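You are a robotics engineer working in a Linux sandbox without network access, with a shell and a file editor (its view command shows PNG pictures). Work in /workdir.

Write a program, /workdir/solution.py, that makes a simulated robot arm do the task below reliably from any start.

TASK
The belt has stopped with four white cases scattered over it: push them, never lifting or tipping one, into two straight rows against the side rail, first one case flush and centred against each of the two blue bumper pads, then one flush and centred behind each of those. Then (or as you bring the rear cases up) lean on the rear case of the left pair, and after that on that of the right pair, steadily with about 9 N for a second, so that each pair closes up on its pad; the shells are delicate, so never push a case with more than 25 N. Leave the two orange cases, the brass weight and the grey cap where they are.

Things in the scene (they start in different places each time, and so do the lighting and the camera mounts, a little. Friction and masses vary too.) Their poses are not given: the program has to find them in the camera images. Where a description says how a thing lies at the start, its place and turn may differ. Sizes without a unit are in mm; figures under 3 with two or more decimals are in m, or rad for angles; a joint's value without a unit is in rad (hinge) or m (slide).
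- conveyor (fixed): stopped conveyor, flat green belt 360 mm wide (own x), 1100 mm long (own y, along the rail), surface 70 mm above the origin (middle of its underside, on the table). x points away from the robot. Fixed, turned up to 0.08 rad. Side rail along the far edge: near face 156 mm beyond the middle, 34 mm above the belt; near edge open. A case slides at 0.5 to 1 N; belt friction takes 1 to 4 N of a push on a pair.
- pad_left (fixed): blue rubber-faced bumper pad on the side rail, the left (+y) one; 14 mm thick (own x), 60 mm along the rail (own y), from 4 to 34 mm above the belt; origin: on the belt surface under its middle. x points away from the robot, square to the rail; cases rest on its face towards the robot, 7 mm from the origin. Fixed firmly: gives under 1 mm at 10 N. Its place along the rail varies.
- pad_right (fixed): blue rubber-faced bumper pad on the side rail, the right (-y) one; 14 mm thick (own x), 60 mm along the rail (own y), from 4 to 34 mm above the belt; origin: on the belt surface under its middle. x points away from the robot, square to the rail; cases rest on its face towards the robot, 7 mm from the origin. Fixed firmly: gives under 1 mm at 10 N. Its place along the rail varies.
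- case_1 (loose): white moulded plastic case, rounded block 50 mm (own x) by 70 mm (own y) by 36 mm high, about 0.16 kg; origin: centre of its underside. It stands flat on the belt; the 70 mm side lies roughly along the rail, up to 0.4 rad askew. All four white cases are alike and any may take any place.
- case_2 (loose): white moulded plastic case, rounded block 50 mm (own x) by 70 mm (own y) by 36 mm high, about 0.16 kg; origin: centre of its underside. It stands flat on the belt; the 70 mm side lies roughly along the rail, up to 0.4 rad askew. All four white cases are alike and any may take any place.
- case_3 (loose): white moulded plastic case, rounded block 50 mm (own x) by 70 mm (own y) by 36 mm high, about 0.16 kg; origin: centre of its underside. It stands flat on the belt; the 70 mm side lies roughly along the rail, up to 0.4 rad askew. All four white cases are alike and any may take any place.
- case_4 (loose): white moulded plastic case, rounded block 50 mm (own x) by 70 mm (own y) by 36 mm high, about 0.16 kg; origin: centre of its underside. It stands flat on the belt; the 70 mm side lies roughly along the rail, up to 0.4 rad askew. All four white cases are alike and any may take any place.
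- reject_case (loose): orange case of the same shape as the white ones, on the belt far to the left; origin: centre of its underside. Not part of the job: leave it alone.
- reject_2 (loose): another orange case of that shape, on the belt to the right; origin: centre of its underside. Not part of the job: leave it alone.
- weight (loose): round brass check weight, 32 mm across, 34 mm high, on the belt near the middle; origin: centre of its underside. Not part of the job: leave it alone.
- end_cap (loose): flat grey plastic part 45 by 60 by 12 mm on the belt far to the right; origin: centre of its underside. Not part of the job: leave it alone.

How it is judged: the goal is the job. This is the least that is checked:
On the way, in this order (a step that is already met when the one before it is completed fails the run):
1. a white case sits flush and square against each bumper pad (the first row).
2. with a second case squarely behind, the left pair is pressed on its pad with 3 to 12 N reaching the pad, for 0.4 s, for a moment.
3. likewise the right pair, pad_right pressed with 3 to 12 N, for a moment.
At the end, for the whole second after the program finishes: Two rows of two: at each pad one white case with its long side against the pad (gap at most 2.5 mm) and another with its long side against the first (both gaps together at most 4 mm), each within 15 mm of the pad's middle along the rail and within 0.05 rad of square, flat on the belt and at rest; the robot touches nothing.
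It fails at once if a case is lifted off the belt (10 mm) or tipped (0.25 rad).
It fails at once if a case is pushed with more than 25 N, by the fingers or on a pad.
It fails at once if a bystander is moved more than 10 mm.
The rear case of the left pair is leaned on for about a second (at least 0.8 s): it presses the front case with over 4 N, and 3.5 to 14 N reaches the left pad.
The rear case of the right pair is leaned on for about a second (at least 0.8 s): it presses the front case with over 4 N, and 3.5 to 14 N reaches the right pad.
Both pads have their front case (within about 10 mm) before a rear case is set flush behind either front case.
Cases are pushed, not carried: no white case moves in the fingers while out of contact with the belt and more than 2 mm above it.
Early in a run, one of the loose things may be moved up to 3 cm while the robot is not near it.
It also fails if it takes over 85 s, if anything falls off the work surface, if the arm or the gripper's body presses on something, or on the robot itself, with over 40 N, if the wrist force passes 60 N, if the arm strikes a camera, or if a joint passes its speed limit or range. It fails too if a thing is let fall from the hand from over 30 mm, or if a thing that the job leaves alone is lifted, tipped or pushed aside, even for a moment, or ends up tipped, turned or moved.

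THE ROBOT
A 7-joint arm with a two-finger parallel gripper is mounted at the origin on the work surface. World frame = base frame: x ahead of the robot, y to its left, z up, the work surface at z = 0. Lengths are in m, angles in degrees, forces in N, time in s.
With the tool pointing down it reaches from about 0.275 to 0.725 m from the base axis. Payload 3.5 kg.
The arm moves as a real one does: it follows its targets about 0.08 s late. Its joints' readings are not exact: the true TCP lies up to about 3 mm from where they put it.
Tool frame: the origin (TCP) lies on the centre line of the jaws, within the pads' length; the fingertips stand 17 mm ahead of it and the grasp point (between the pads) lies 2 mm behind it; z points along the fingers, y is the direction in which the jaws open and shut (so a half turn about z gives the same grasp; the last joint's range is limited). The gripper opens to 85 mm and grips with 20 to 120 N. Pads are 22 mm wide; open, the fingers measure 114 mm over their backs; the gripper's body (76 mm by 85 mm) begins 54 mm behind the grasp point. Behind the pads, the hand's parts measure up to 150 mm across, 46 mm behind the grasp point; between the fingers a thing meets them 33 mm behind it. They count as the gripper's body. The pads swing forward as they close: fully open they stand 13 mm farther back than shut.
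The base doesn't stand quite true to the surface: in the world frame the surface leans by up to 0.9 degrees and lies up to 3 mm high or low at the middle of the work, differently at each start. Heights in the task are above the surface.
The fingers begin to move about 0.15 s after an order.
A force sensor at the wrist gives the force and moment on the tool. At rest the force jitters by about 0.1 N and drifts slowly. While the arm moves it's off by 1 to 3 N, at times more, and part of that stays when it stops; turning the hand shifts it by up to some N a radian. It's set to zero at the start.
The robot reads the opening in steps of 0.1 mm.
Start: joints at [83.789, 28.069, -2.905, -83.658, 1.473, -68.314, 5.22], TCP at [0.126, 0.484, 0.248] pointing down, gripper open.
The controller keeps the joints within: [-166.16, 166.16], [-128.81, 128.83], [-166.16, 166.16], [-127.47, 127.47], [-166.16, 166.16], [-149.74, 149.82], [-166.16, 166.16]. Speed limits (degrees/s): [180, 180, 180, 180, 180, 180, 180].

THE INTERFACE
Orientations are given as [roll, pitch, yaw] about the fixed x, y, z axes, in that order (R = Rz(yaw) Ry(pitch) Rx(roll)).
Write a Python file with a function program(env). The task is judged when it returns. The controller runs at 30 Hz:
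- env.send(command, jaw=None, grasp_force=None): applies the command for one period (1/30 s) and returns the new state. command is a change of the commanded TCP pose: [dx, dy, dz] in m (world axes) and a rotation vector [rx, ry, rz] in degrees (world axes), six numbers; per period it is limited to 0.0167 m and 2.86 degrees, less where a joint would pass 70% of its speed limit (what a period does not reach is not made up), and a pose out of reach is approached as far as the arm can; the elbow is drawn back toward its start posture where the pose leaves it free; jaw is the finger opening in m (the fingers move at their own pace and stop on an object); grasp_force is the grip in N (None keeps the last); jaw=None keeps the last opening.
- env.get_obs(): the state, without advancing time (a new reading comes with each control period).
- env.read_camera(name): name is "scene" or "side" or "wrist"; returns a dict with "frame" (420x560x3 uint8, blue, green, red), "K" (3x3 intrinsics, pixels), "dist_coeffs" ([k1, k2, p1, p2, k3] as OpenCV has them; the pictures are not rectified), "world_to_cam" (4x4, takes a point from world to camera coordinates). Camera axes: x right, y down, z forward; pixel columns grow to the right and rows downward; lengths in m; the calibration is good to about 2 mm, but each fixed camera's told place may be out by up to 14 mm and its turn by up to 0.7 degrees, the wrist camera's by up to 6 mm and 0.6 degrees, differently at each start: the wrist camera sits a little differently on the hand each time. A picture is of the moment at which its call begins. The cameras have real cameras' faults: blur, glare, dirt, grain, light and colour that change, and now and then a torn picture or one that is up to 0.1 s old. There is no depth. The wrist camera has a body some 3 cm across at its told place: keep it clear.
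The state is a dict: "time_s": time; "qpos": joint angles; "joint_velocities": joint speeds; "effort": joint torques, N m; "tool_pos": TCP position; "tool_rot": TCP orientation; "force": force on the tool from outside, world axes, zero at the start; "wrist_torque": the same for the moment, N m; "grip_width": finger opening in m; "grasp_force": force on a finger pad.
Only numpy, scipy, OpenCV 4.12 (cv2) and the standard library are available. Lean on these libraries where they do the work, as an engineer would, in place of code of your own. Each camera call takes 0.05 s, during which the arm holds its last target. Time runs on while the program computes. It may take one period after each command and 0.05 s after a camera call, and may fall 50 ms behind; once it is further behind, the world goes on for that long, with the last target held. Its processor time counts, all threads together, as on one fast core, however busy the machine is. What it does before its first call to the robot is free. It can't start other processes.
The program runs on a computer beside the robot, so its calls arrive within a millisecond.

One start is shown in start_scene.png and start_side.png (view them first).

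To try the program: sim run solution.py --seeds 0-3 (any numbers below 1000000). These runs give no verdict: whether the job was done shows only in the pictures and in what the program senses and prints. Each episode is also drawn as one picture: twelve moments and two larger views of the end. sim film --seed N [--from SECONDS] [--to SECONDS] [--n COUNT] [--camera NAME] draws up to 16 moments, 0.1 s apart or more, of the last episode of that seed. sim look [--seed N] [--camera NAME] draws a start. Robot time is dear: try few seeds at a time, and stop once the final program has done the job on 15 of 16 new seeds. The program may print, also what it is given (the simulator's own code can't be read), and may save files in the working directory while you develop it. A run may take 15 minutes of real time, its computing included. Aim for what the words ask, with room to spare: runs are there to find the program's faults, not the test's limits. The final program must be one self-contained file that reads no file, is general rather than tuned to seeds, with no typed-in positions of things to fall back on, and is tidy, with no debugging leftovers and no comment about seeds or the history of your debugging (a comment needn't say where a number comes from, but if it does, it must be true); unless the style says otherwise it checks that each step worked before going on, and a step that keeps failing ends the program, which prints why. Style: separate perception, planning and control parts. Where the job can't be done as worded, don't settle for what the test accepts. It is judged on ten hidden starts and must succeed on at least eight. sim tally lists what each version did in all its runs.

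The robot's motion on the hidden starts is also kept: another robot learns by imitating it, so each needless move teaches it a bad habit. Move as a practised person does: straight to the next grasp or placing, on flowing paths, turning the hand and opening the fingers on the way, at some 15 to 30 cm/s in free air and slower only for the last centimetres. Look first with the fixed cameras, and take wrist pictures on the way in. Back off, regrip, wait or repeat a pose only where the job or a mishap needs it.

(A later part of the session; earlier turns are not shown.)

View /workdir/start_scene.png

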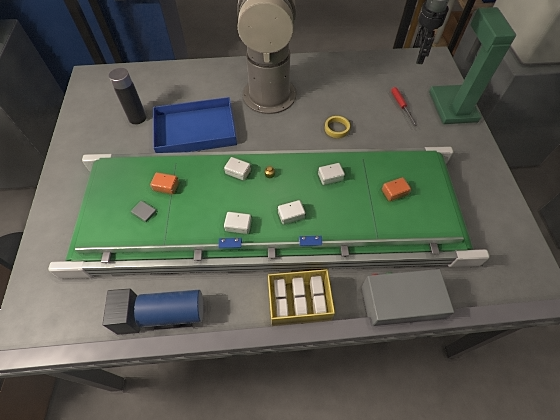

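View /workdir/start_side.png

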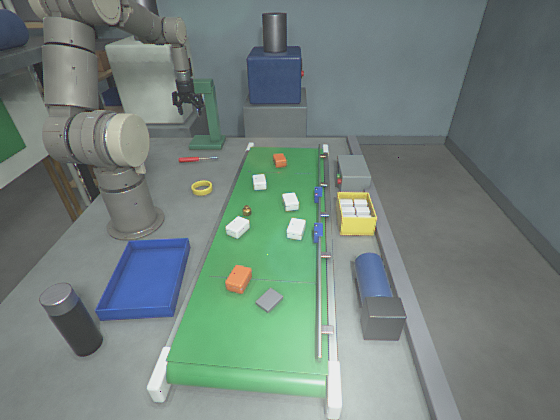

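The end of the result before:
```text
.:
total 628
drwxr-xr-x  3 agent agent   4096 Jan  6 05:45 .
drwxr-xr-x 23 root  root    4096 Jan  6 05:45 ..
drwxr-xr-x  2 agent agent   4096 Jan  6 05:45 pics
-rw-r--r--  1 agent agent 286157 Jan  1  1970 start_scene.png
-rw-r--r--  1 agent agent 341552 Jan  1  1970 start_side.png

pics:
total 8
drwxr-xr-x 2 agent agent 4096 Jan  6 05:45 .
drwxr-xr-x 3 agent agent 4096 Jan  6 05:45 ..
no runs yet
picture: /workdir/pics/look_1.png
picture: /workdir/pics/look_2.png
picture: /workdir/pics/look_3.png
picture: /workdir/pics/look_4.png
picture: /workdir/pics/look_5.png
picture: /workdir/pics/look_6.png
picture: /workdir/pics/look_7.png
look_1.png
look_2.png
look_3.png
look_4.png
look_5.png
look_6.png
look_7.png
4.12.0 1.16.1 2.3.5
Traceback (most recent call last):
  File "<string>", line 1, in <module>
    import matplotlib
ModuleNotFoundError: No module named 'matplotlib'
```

```bash
cd /workdir; python3 -c "
import cv2,numpy as np
im=[cv2.imread(f'pics/look_{i}.png') for i in range(1,7)]
print(im[0].shape)
cv2.imwrite('m.png',np.vstack([np.hstack(im[:3]),np.hstack(im[3:])]))"
```

View /workdir/m.png

View /workdir/pics/look_7.png

```text
(420, 560, 3)
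```

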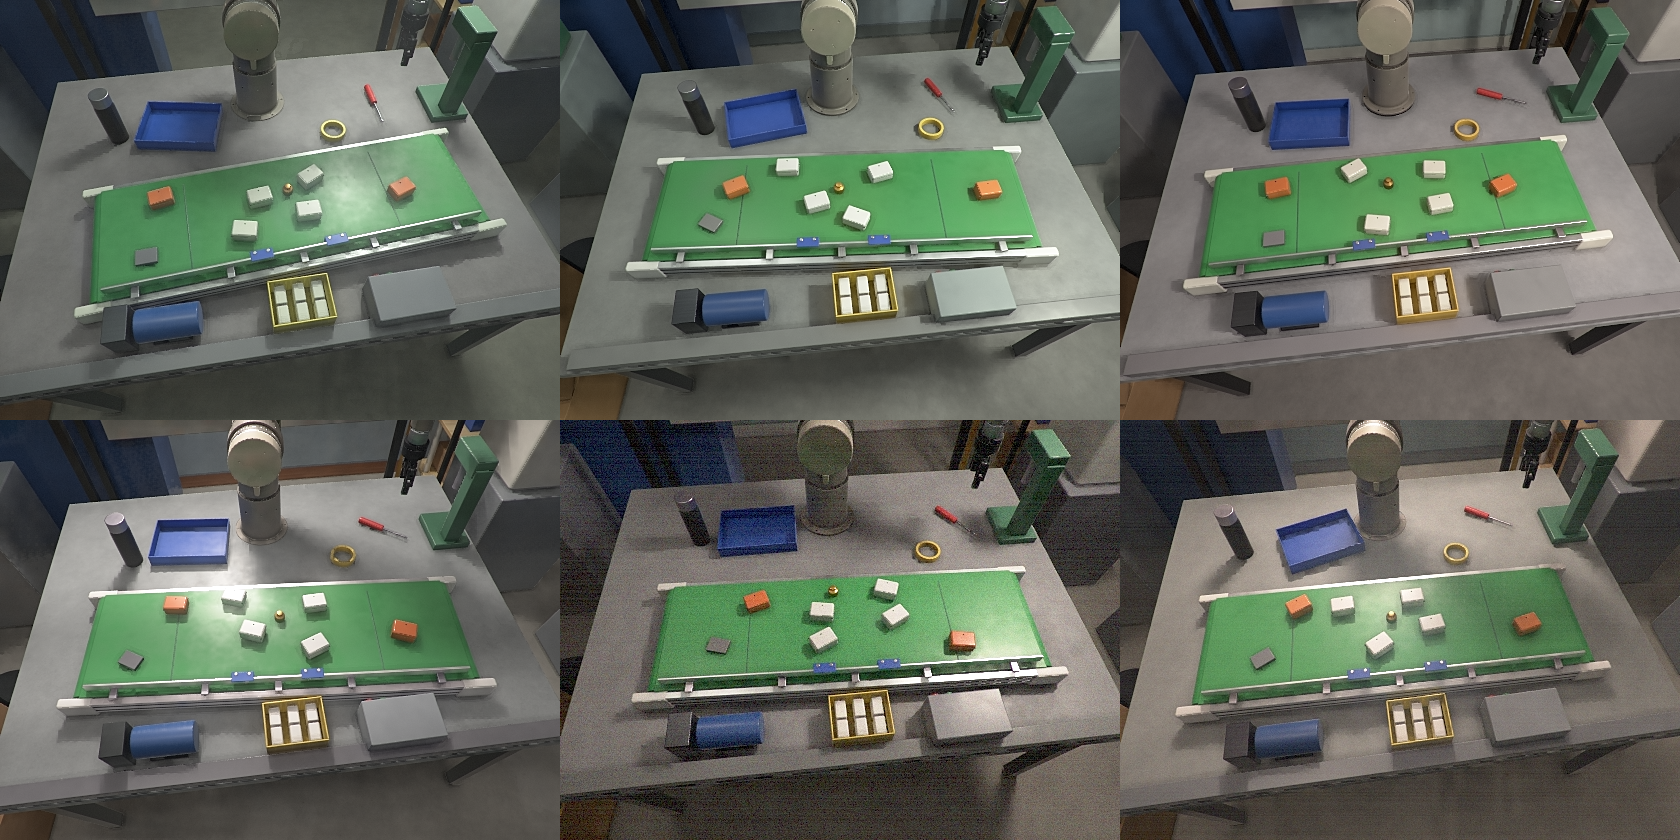

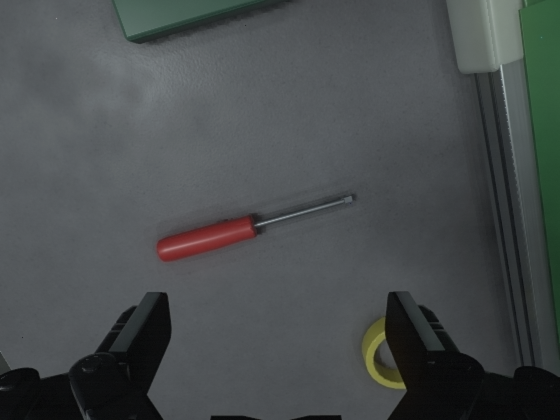

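```bash
cd /workdir; mkdir -p data; cat > probe.py <<'E'
import numpy as np, pickle, time
from scipy.spatial.transform import Rotation as R
def program(env):
    o=env.get_obs(); print(o)
    log=[]
    def snap(n):
        ob=env.get_obs(); c=env.read_camera(n); c['name']=n; c['obs']=ob; log.append(c)
    for n in ['scene','side','scene','side','wrist']: snap(n)
    for c in log[2:]: print(c['name'],c['K'],c['dist_coeffs'],np.linalg.inv(c['world_to_cam']).round(4))
    st={'p':np.array(o['tool_pos']),'r':R.from_euler('xyz',o['tool_rot'],degrees=True)}
    yaw0=o['tool_rot'][2]
    yaw=round((yaw0-80)/180)*180
    def go(p,T,every=0):
        r=R.from_euler('xyz',[180,0,yaw],degrees=True)
        d=np.r_[np.array(p)-st['p'],(r*st['r'].inv()).as_rotvec(degrees=True)]
        n=int(T*30); s=np.linspace(0,1,n+1); s=s*s*(3-2*s)
        for i,ds in enumerate(np.diff(s)):
            env.send(d*ds,jaw=0.03)
            if every and i%every==every-1: snap('wrist')
        st['p']=np.array(p); st['r']=r
        for i in range(8): ob=env.send(np.zeros(6))
        print(p,ob['time_s'],np.round(ob['tool_pos'],4),np.round(ob['tool_rot'],2),np.round(ob['force'],2),np.round(ob['qpos']),ob['grip_width'])
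        snap('wrist')
    go([.40,.2,.26],2,20)
    go([.42,0,.26],1.2,12)
    snap('scene');snap('side')
    go([.45,-.1,.17],1)
    go([.53,-.1,.15],1)
    go([.53,.1,.15],1.2,12)
    snap('scene');snap('side')
    pickle.dump(log,open('data/probe_%d.pkl'%(int(log[0]['frame'].sum())%100000),'wb'))
E
sim run probe.py --seeds 4-5; ls data pics
```

```text
seed 4: ran (10.18 s)
  peaks (forces smoothed over 0.04 s; joint_speed as a share of its limit): {'wrist_N': 3.59, 'joint_speed': 0.18}
  printed:
    {'time_s': 0.0, 'qpos': array([ 83.79859194,  28.51761909,  -2.79773317, -84.0304269 ,
             1.53210269, -68.31261791,   5.21919645]), 'joint_velocities': array([-0.00375389,  0.2320131 ,  0.09296821, -0.18144702,  0.10514165,
           -0.00318882,  0.00764755]), 'effort': array([-9.10274883e-01, -6.43396562e+01, -7.68024327e+00,  2.28254682e+01,
           -2.01767576e+00, -3.97603903e-02, -1.90396966e-02]), 'tool_pos': array([0.12373959, 0.48063219, 0.24221066]), 'tool_rot': array([-179.99540663,    0.82943501,   75.5349435 ]), 'force': array([0., 0., 0.]), 'wrist_torque': array([ 0.01297096, -0.00931628,  0.01392933]), 'grasp_force': 0.0, 'grip_width': 0.085442}
    scene [[378.09916667   0.         283.57166667]
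     [  0.         377.62083333 209.75083333]
     [  0.           0.           1.        ]] [-0.0562   0.06441  0.0006   0.00081 -0.02084] [[ 0.1133  0.8245 -0.5545  1.1663]
     [ 0.9935 -0.0995  0.0551 -0.037 ]
     [-0.0097 -0.5571 -0.8304  1.0305]
     [ 0.      0.      0.      1.    ]]
    side [[320.55625   0.      281.67   ]
     [  0.      320.6525  203.83875]
     [  0.        0.        1.     ]] [-0.0326   0.03686 -0.00016 -0.00024 -0.01284] [[ 0.9958  0.044  -0.0804  0.6252]
     [ 0.0909 -0.5852  0.8058 -0.9438]
     [-0.0116 -0.8097 -0.5867  0.7618]
     [ 0.      0.      0.      1.    ]]
    wrist [[378.0525    0.      281.15375]
     [  0.      377.57125 212.27375]
     [  0.        0.        1.     ]] [-0.05527  0.06271 -0.00089  0.00088 -0.02046] [[ 9.685e-01 -2.349e-01 -8.290e-02  1.418e-01]
     [-2.491e-01 -9.132e-01 -3.225e-01  5.621e-01]
     [ 1.000e-04  3.330e-01 -9.429e-01  3.679e-01]
     [ 0.000e+00  0.000e+00  0.000e+00  1.000e+00]]
    [0.4, 0.2, 0.26] 2.6667 [0.4018 0.2044 0.266 ] [-179.99   -0.81   -0.  ] [0.19 1.24 0.46] [ 48.  27. -20. -86.   9. -68.  27.] 0.029988
    [0.42, 0, 0.26] 4.3333 [0.4225 0.0041 0.2666] [-1.7998e+02 -9.4000e-01  6.0000e-02] [ 0.69  0.95 -0.17] [ 22.  22. -18. -92.   7. -66.   2.] 0.029988
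    [0.45, -0.1, 0.17] 5.75 [ 0.4522 -0.0959  0.1758] [-1.7997e+02 -8.2000e-01  1.0000e-02] [0.78 1.26 0.52] [  3.  32. -13. -94.   8. -54. -12.] 0.029988
    [0.53, -0.1, 0.15] 7.0667 [ 0.5322 -0.0967  0.1557] [ 1.7998e+02 -8.1000e-01 -7.0000e-02] [0.4  0.72 0.3 ] [ -1.  40.  -6. -82.   4. -58.  -8.] 0.029988
    [0.53, 0.1, 0.15] 8.7333 [0.532  0.1034 0.156 ] [ 1.7999e+02 -8.4000e-01 -7.0000e-02] [ 0.61  0.76 -0.15] [ 19.  39.  -4. -83.   3. -58.  15.] 0.029988
seed 5: ran (10.18 s)
  peaks (forces smoothed over 0.04 s; joint_speed as a share of its limit): {'wrist_N': 3.58, 'joint_speed': 0.18}
  printed:
    {'time_s': 0.0, 'qpos': array([ 83.79039443,  28.52505418,  -2.799354  , -84.0273115 ,
             1.53126988, -68.31095211,   5.21912164]), 'joint_velocities': array([-0.05408772,  0.18285838,  0.16500247, -0.17809291,  0.11298818,
           -0.16198338, -0.10582148]), 'effort': array([ 1.38202857e-01, -6.54633755e+01, -7.63536504e+00,  2.25258126e+01,
           -1.99412458e+00, -9.50563539e-02,  6.31253713e-02]), 'tool_pos': array([0.12382968, 0.48063008, 0.24216668]), 'tool_rot': array([-179.99753996,    0.83185376,   75.52575498]), 'force': array([0., 0., 0.]), 'wrist_torque': array([-0.00109619,  0.00293417,  0.0047035 ]), 'grasp_force': 0.0, 'grip_width': 0.085442}
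    scene [[378.09916667   0.         283.57166667]
     [  0.         377.62083333 209.75083333]
     [  0.           0.           1.        ]] [-0.0562   0.06441  0.0006   0.00081 -0.02084] [[ 0.1007  0.8471 -0.5219  1.1523]
     [ 0.9947 -0.0753  0.0697 -0.0817]
     [ 0.0197 -0.5261 -0.8502  1.027 ]
     [ 0.      0.      0.      1.    ]]
    side [[320.55625   0.      281.67   ]
     [  0.      320.6525  203.83875]
     [  0.        0.        1.     ]] [-0.0326   0.03686 -0.00016 -0.00024 -0.01284] [[ 0.9995 -0.002  -0.0306  0.5821]
     [ 0.0241 -0.5674  0.8231 -0.9297]
     [-0.019  -0.8234 -0.5671  0.7392]
     [ 0.      0.      0.      1.    ]]
    wrist [[378.0525    0.      281.15375]
     [  0.      377.57125 212.27375]
     [  0.        0.        1.     ]] [-0.05527  0.06271 -0.00089  0.00088 -0.02046] [[ 9.684e-01 -2.351e-01 -8.290e-02  1.419e-01]
     [-2.493e-01 -9.131e-01 -3.225e-01  5.621e-01]
     [ 1.000e-04  3.330e-01 -9.429e-01  3.678e-01]
     [ 0.000e+00  0.000e+00  0.000e+00  1.000e+00]]
    [0.4, 0.2, 0.26] 2.6667 [0.4017 0.2044 0.2661] [-1.7999e+02 -8.1000e-01  1.0000e-02] [ 1.31 -0.61  0.43] [ 48.  27. -20. -86.   9. -68.  27.] 0.029988
    [0.42, 0, 0.26] 4.3333 [0.4225 0.0041 0.2667] [-1.7998e+02 -9.4000e-01  7.0000e-02] [ 0.96 -0.39  0.47] [ 22.  22. -18. -92.   7. -66.   2.] 0.029988
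    [0.45, -0.1, 0.17] 5.75 [ 0.4521 -0.0959  0.1758] [-1.7997e+02 -8.2000e-01  2.0000e-02] [ 1.38 -0.06  0.58] [  3.  32. -13. -94.   8. -54. -12.] 0.029988
    [0.53, -0.1, 0.15] 7.0667 [ 0.5321 -0.0967  0.1557] [ 1.7999e+02 -8.1000e-01 -6.0000e-02] [ 0.68 -0.52  0.01] [ -1.  39.  -6. -82.   4. -58.  -8.] 0.029988
    [0.53, 0.1, 0.15] 8.7333 [0.5319 0.1034 0.1561] [ 1.7999e+02 -8.4000e-01 -6.0000e-02] [ 1.38 -0.5   0.07] [ 19.  39.  -4. -83.   3. -58.  15.] 0.029988
seed 4 drawn, picture: /workdir/pics/film_2_4.png
seed 5 drawn, picture: /workdir/pics/film_2_5.png
2 run
data:
probe_3318.pkl
probe_49850.pkl

pics:
film_2_4.png
film_2_5.png
look_1.png
look_2.png
look_3.png
look_4.png
look_5.png
look_6.png
look_7.png
```

```bash
cd /workdir; python3 -c "
import cv2,numpy as np,pickle
for k,f in enumerate(['3318','49850']):
  L=pickle.load(open(f'data/probe_{f}.pkl','rb'))
  print([(i,c['name'],c['obs']['tool_pos'].round(2).tolist()) for i,c in enumerate(L)])
  im=[L[i]['frame'] for i in [1,6,8,10,12,15,16,20,21]]
  cv2.imwrite(f'm{k}.png',np.vstack([np.hstack(im[i:i+3]) for i in (0,3,6)]))"
```

View /workdir/m0.png

View /workdir/m1.png

```text
[(0, 'scene', [0.12, 0.48, 0.24]), (1, 'side', [0.12, 0.48, 0.24]), (2, 'scene', [0.12, 0.48, 0.24]), (3, 'side', [0.12, 0.48, 0.24]), (4, 'wrist', [0.12, 0.48, 0.24]), (5, 'wrist', [0.18, 0.42, 0.25]), (6, 'wrist', [0.32, 0.29, 0.26]), (7, 'wrist', [0.4, 0.2, 0.27]), (8, 'wrist', [0.4, 0.2, 0.27]), (9, 'wrist', [0.4, 0.17, 0.27]), (10, 'wrist', [0.41, 0.07, 0.27]), (11, 'wrist', [0.42, 0.0, 0.27]), (12, 'wrist', [0.42, 0.0, 0.27]), (13, 'scene', [0.42, 0.0, 0.27]), (14, 'side', [0.42, 0.0, 0.27]), (15, 'wrist', [0.45, -0.1, 0.18]), (16, 'wrist', [0.53, -0.1, 0.16]), (17, 'wrist', [0.53, -0.06, 0.16]), (18, 'wrist', [0.53, 0.03, 0.16]), (19, 'wrist', [0.53, 0.1, 0.16]), (20, 'wrist', [0.53, 0.1, 0.16]), (21, 'scene', [0.53, 0.1, 0.16]), (22, 'side', [0.53, 0.1, 0.16])]
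[(0, 'scene', [0.12, 0.48, 0.24]), (1, 'side', [0.12, 0.48, 0.24]), (2, 'scene', [0.12, 0.48, 0.24]), (3, 'side', [0.12, 0.48, 0.24]), (4, 'wrist', [0.12, 0.48, 0.24]), (5, 'wrist', [0.18, 0.42, 0.25]), (6, 'wrist', [0.32, 0.29, 0.26]), (7, 'wrist', [0.4, 0.2, 0.27]), (8, 'wrist', [0.4, 0.2, 0.27]), (9, 'wrist', [0.41, 0.17, 0.27]), (10, 'wrist', [0.41, 0.07, 0.27]), (11, 'wrist', [0.42, 0.0, 0.27]), (12, 'wrist', [0.42, 0.0, 0.27]), (13, 'scene', [0.42, 0.0, 0.27]), (14, 'side', [0.42, 0.0, 0.27]), (15, 'wrist', [0.45, -0.1, 0.18]), (16, 'wrist', [0.53, -0.1, 0.16]), (17, 'wrist', [0.53, -0.06, 0.16]), (18, 'wrist', [0.53, 0.03, 0.16]), (19, 'wrist', [0.53, 0.1, 0.16]), (20, 'wrist', [0.53, 0.1, 0.16]), (21, 'scene', [0.53, 0.1, 0.16]), (22, 'side', [0.53, 0.1, 0.16])]
```

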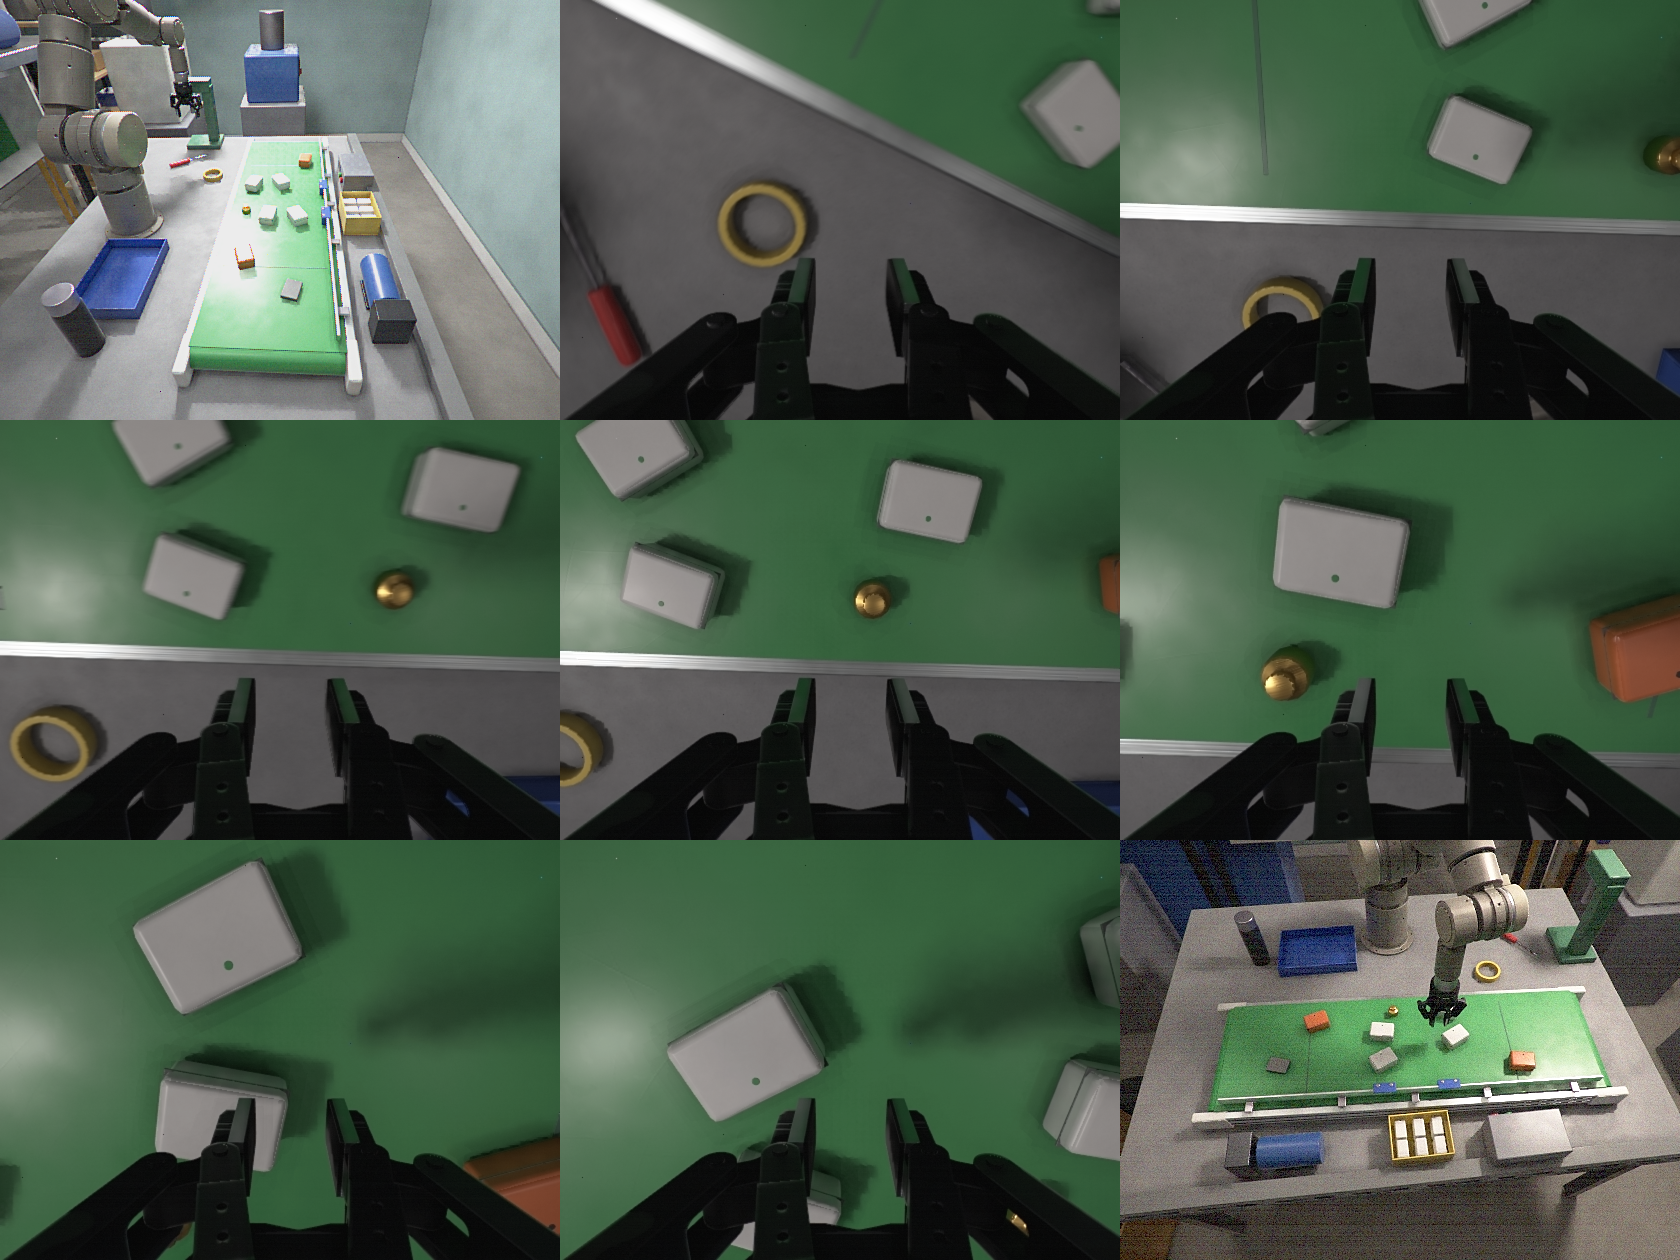

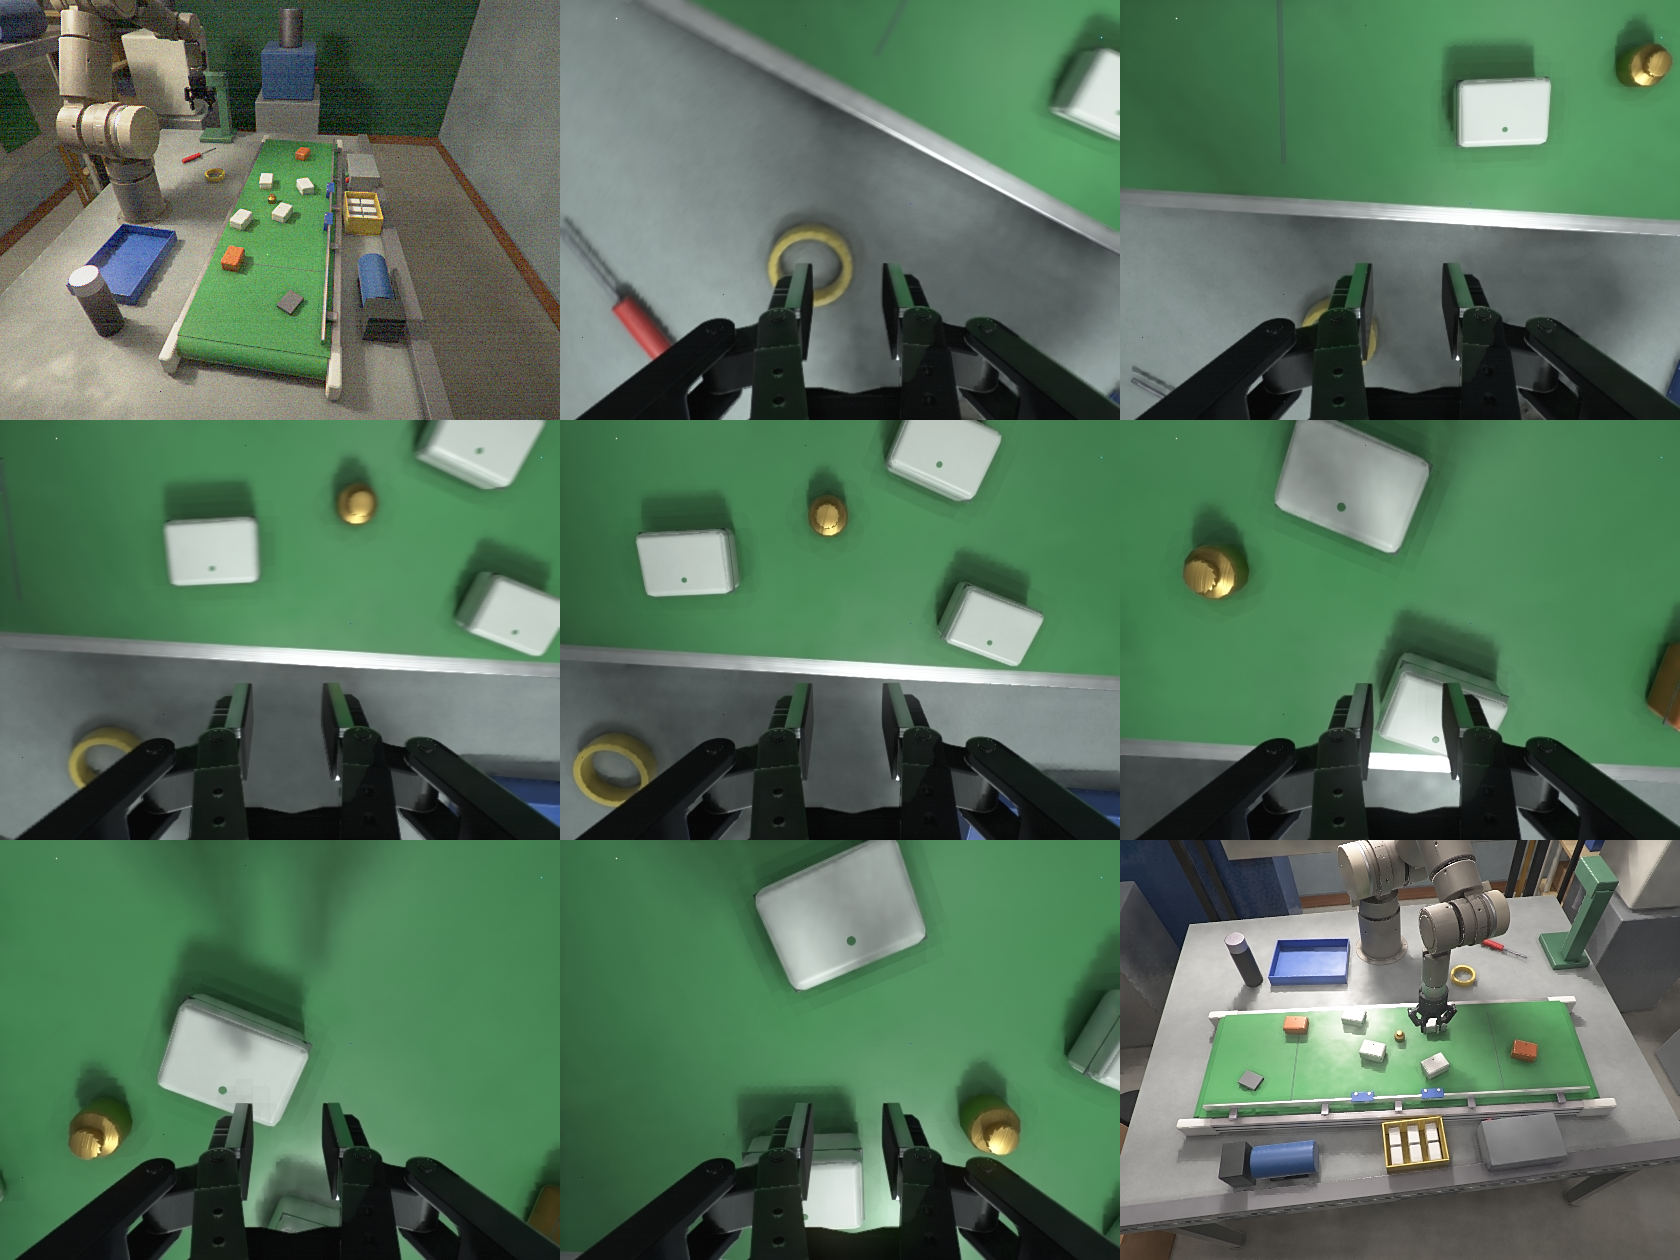

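```bash
cd /workdir; cat > snap.py <<'E'
import numpy as np, pickle
def program(env):
    log=[]
    for n in ['scene','side']*3:
        ob=env.get_obs(); c=env.read_camera(n); c['name']=n; c['obs']=ob; log.append(c)
    k=int(log[0]['frame'].sum())%100000
    print(k,[round(c['obs']['tool_pos'][2],4).item() for c in log])
    pickle.dump(log,open('data/snap_%d.pkl'%k,'wb'))
E
sim run snap.py --seeds 0-3 | grep -v peaks;  sim run snap.py --seeds 6-9 | grep -v peaks
rm pics/look*; for s in $(seq 10 33); do sim look --seed $s --camera scene; done | tail -1; ls pics
python3 -c "
import cv2,numpy as np,glob,re
fs=sorted(glob.glob('pics/look*'),key=lambda f:int(re.findall(r'\d+',f)[0]))
im=[cv2.imread(f)[120:300,70:490] for f in fs]
cv2.imwrite('m.png',np.vstack([np.hstack(im[i:i+4]) for i in range(0,24,4)]))
import pickle
o=[]
for f in ['3318','49850']:
  L=pickle.load(open(f'data/probe_{f}.pkl','rb'))
  o.append(np.hstack([cv2.resize(L[0]['frame'][150:280,200:370],None,fx=5,fy=5,interpolation=cv2.INTER_CUBIC),cv2.resize(L[1]['frame'][130:260,200:370],None,fx=5,fy=5,interpolation=cv2.INTER_CUBIC)]))
cv2.imwrite('m0.png',np.vstack(o))
"
```

View /workdir/m.png

View /workdir/m0.png

```text
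seed 0: ran (1.6 s)
  printed:
    95847 [0.2441, 0.2441, 0.2442, 0.2441, 0.2441, 0.2442]
seed 1: ran (1.6 s)
  printed:
    73605 [0.2441, 0.2442, 0.2442, 0.2442, 0.2442, 0.2442]
seed 2: ran (1.6 s)
  printed:
    7652 [0.2461, 0.2461, 0.2461, 0.2461, 0.2461, 0.2461]
seed 3: ran (1.6 s)
  printed:
    90717 [0.2461, 0.2461, 0.2461, 0.2461, 0.2461, 0.2461]
4 run
seed 6: ran (1.6 s)
  printed:
    49652 [0.248, 0.248, 0.248, 0.248, 0.248, 0.248]
seed 7: ran (1.6 s)
  printed:
    92502 [0.248, 0.248, 0.248, 0.248, 0.248, 0.248]
seed 8: ran (1.6 s)
  printed:
    45631 [0.2422, 0.2422, 0.2423, 0.2423, 0.2422, 0.2423]
seed 9: ran (1.6 s)
  printed:
    79725 [0.2442, 0.2442, 0.2442, 0.2442, 0.2442, 0.2442]
4 run
picture: /workdir/pics/look_31.png
film_2_4.png
film_2_5.png
look_10.png
look_11.png
look_12.png
look_13.png
look_14.png
look_15.png
look_16.png
look_17.png
look_18.png
look_19.png
look_20.png
look_21.png
look_22.png
look_23.png
look_24.png
look_25.png
look_26.png
look_27.png
look_28.png
look_29.png
look_30.png
look_31.png
look_8.png
look_9.png
```

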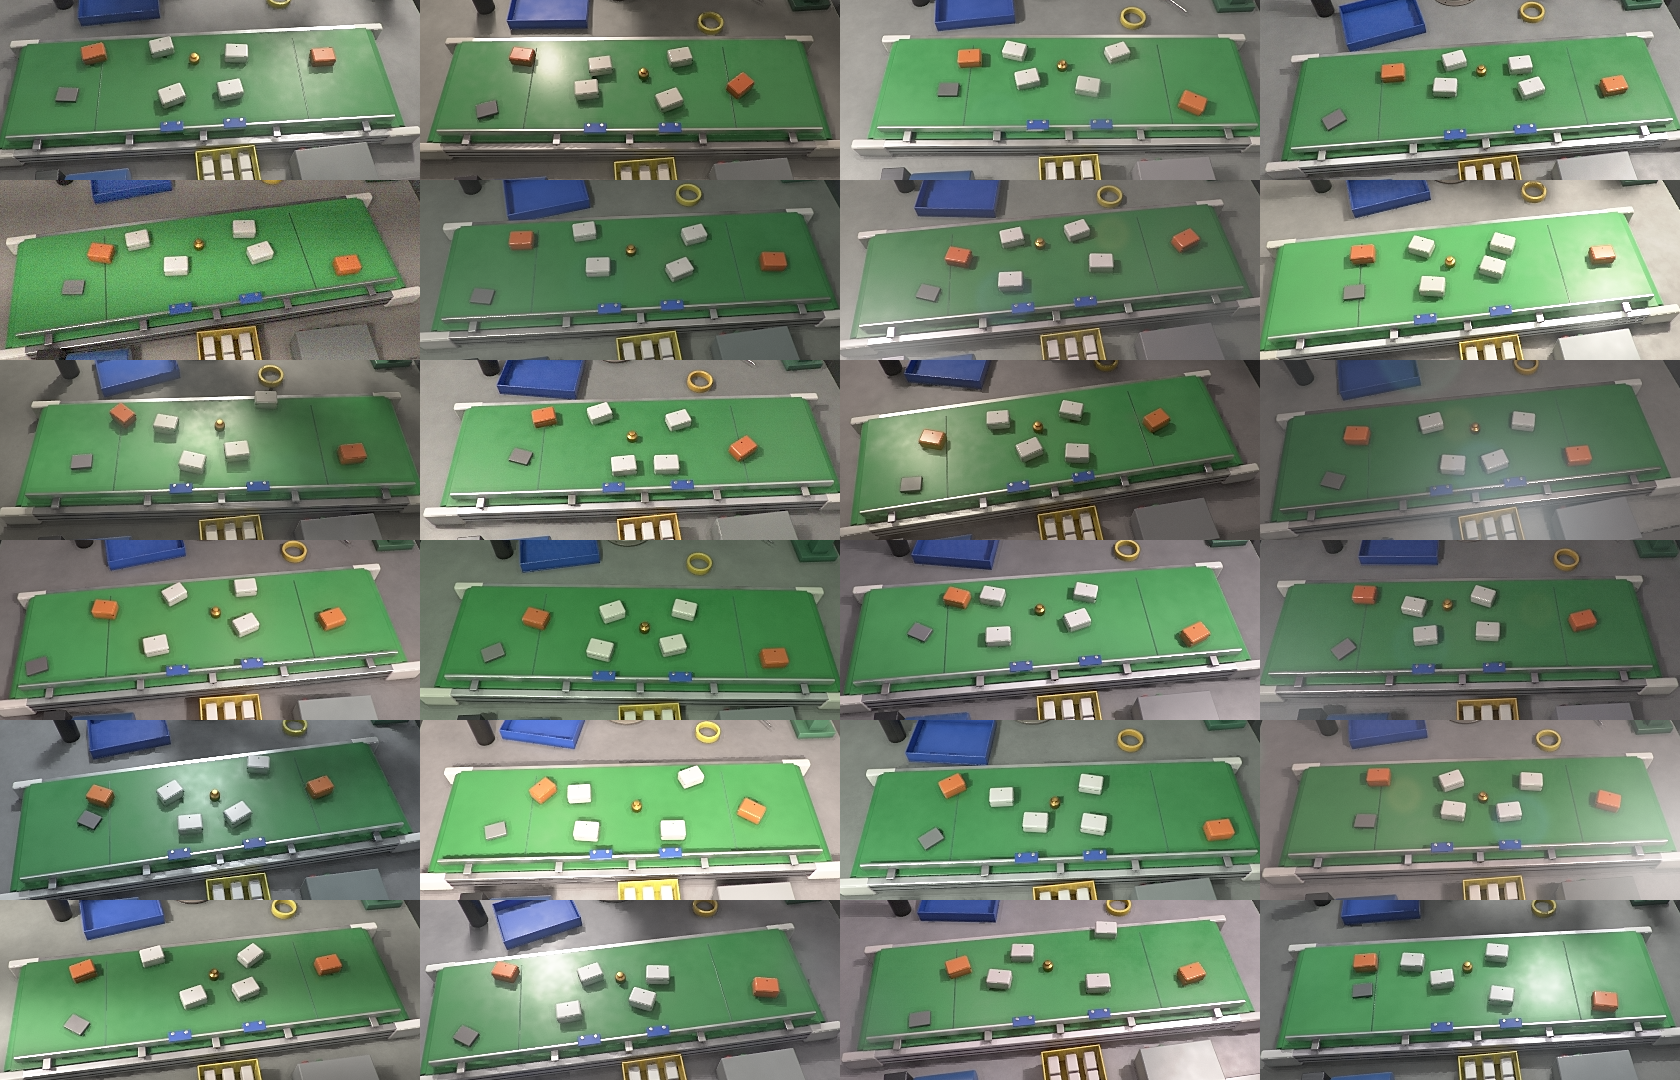

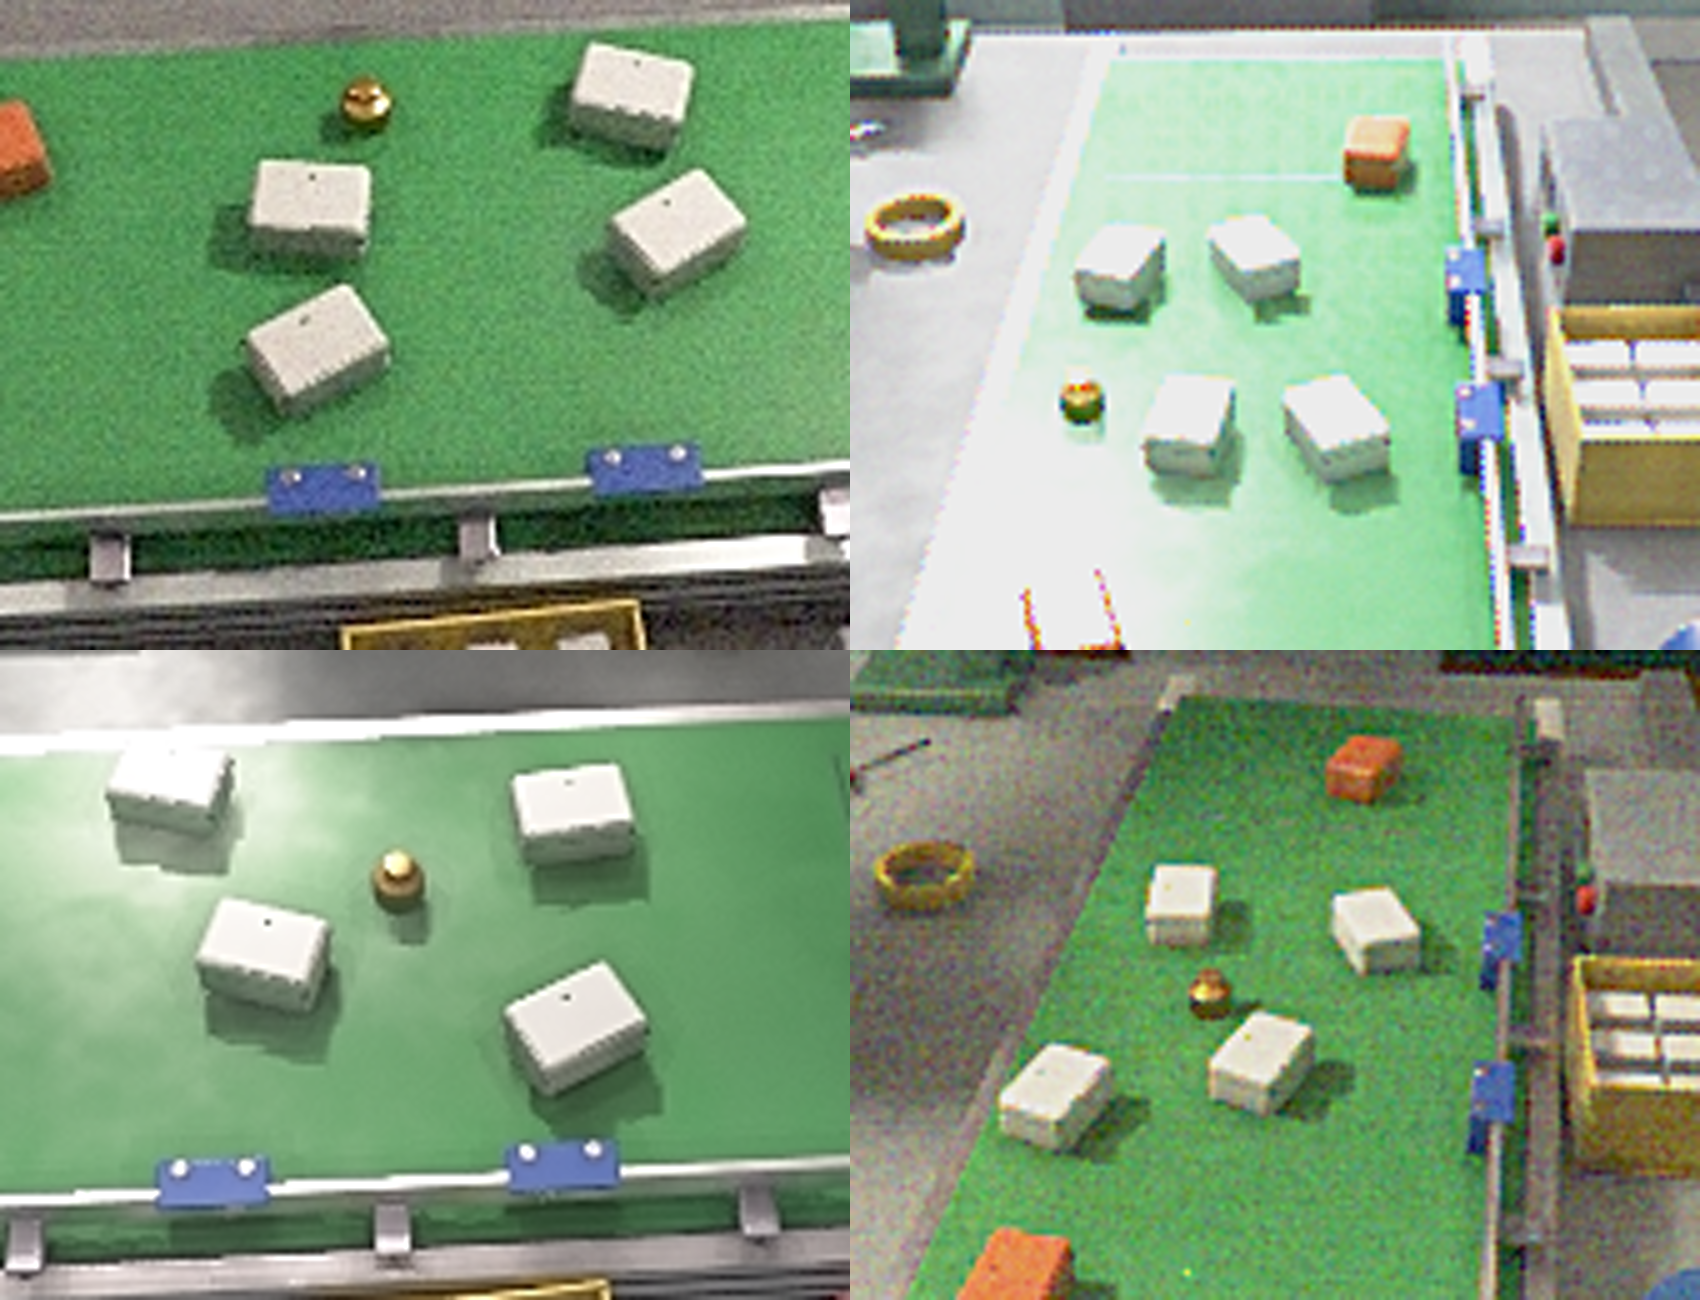

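```bash
cd /workdir; mkdir -p looks; i=10; for n in $(seq 8 31); do cp pics/look_$n.png looks/scene_$i.png; i=$((i+1)); done
for s in 10 11 12 14 18 21 26 27; do f=$(sim look --seed $s --camera wrist | cut -d' ' -f2); cp $f looks/wrist_$s.png; done
python3 -c "
import cv2,numpy as np,glob,pickle
from scipy.spatial.transform import Rotation as R
im=[cv2.resize(cv2.imread(f)[270:380,110:450],None,fx=2.5,fy=2.5) for f in sorted(glob.glob('looks/wrist*'))]
cv2.imwrite('m.png',np.vstack([np.hstack(im[i:i+2]) for i in range(0,8,2)]))
o=[]
for f in ['3318','49850']:
  L=pickle.load(open(f'data/probe_{f}.pkl','rb'))
  for c in L:
    if c['name']=='wrist':
      T=np.eye(4);T[:3,:3]=R.from_euler('xyz',c['obs']['tool_rot'],degrees=True).as_matrix();T[:3,3]=c['obs']['tool_pos']
      M=np.linalg.inv(c['world_to_cam']@T); print(M[:3,3].round(4),R.from_matrix(M[:3,:3]).as_euler('xyz',degrees=True).round(2))
  o.append(cv2.resize(L[16 if f!='3318' else 20]['frame'][130:350,100:380],None,fx=3,fy=3,interpolation=cv2.INTER_CUBIC))
cv2.imwrite('m0.png',np.hstack(o))
"
```

View /workdir/m.png

View /workdir/m0.png

```text
[ 0.0815 -0.0029 -0.1269] [-1.862e+01  1.000e-02  8.996e+01]
[ 0.0815 -0.0029 -0.1269] [-1.862e+01  1.000e-02  8.996e+01]
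[ 0.0816 -0.0029 -0.1269] [-1.862e+01  1.000e-02  8.996e+01]
[ 0.0816 -0.0029 -0.1269] [-1.862e+01  1.000e-02  8.996e+01]
[ 0.0815 -0.0029 -0.1269] [-1.862e+01  1.000e-02  8.996e+01]
[ 0.0816 -0.0029 -0.1269] [-1.862e+01  1.000e-02  8.996e+01]
[ 0.0815 -0.0029 -0.1269] [-1.862e+01  1.000e-02  8.996e+01]
[ 0.0815 -0.0029 -0.1269] [-1.862e+01  1.000e-02  8.996e+01]
[ 0.0815 -0.0029 -0.1269] [-1.862e+01  1.000e-02  8.996e+01]
[ 0.0815 -0.0029 -0.1269] [-1.862e+01  1.000e-02  8.996e+01]
[ 0.0816 -0.0029 -0.1269] [-1.862e+01  1.000e-02  8.996e+01]
[ 0.0815 -0.0029 -0.1269] [-1.862e+01  1.000e-02  8.996e+01]
[ 0.0816 -0.0029 -0.1269] [-1.862e+01  1.000e-02  8.996e+01]
[ 0.0815 -0.0029 -0.1269] [-1.862e+01  1.000e-02  8.996e+01]
[ 0.0816 -0.0029 -0.1269] [-1.862e+01  1.000e-02  8.996e+01]
[ 0.0816 -0.0029 -0.1269] [-1.862e+01  1.000e-02  8.996e+01]
[ 0.0816 -0.0029 -0.1269] [-1.862e+01  1.000e-02  8.996e+01]
[ 0.0816 -0.0029 -0.1269] [-1.862e+01  1.000e-02  8.996e+01]
[ 0.0816 -0.0029 -0.1269] [-1.862e+01  1.000e-02  8.996e+01]
[ 0.0816 -0.0029 -0.1269] [-1.862e+01  1.000e-02  8.996e+01]
[ 0.0815 -0.0029 -0.1269] [-1.862e+01  1.000e-02  8.996e+01]
[ 0.0816 -0.0029 -0.1269] [-1.862e+01  1.000e-02  8.996e+01]
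[ 0.0815 -0.0029 -0.1269] [-1.862e+01  1.000e-02  8.996e+01]
[ 0.0816 -0.0029 -0.1269] [-1.862e+01  1.000e-02  8.996e+01]
[ 0.0816 -0.0029 -0.1269] [-1.862e+01  1.000e-02  8.996e+01]
[ 0.0816 -0.0029 -0.1269] [-1.862e+01  1.000e-02  8.996e+01]
[ 0.0816 -0.0029 -0.1269] [-1.862e+01  1.000e-02  8.996e+01]
[ 0.0815 -0.0029 -0.1269] [-1.862e+01  1.000e-02  8.996e+01]
[ 0.0816 -0.0029 -0.1269] [-1.862e+01  1.000e-02  8.996e+01]
[ 0.0816 -0.0029 -0.1269] [-1.862e+01  1.000e-02  8.996e+01]
```

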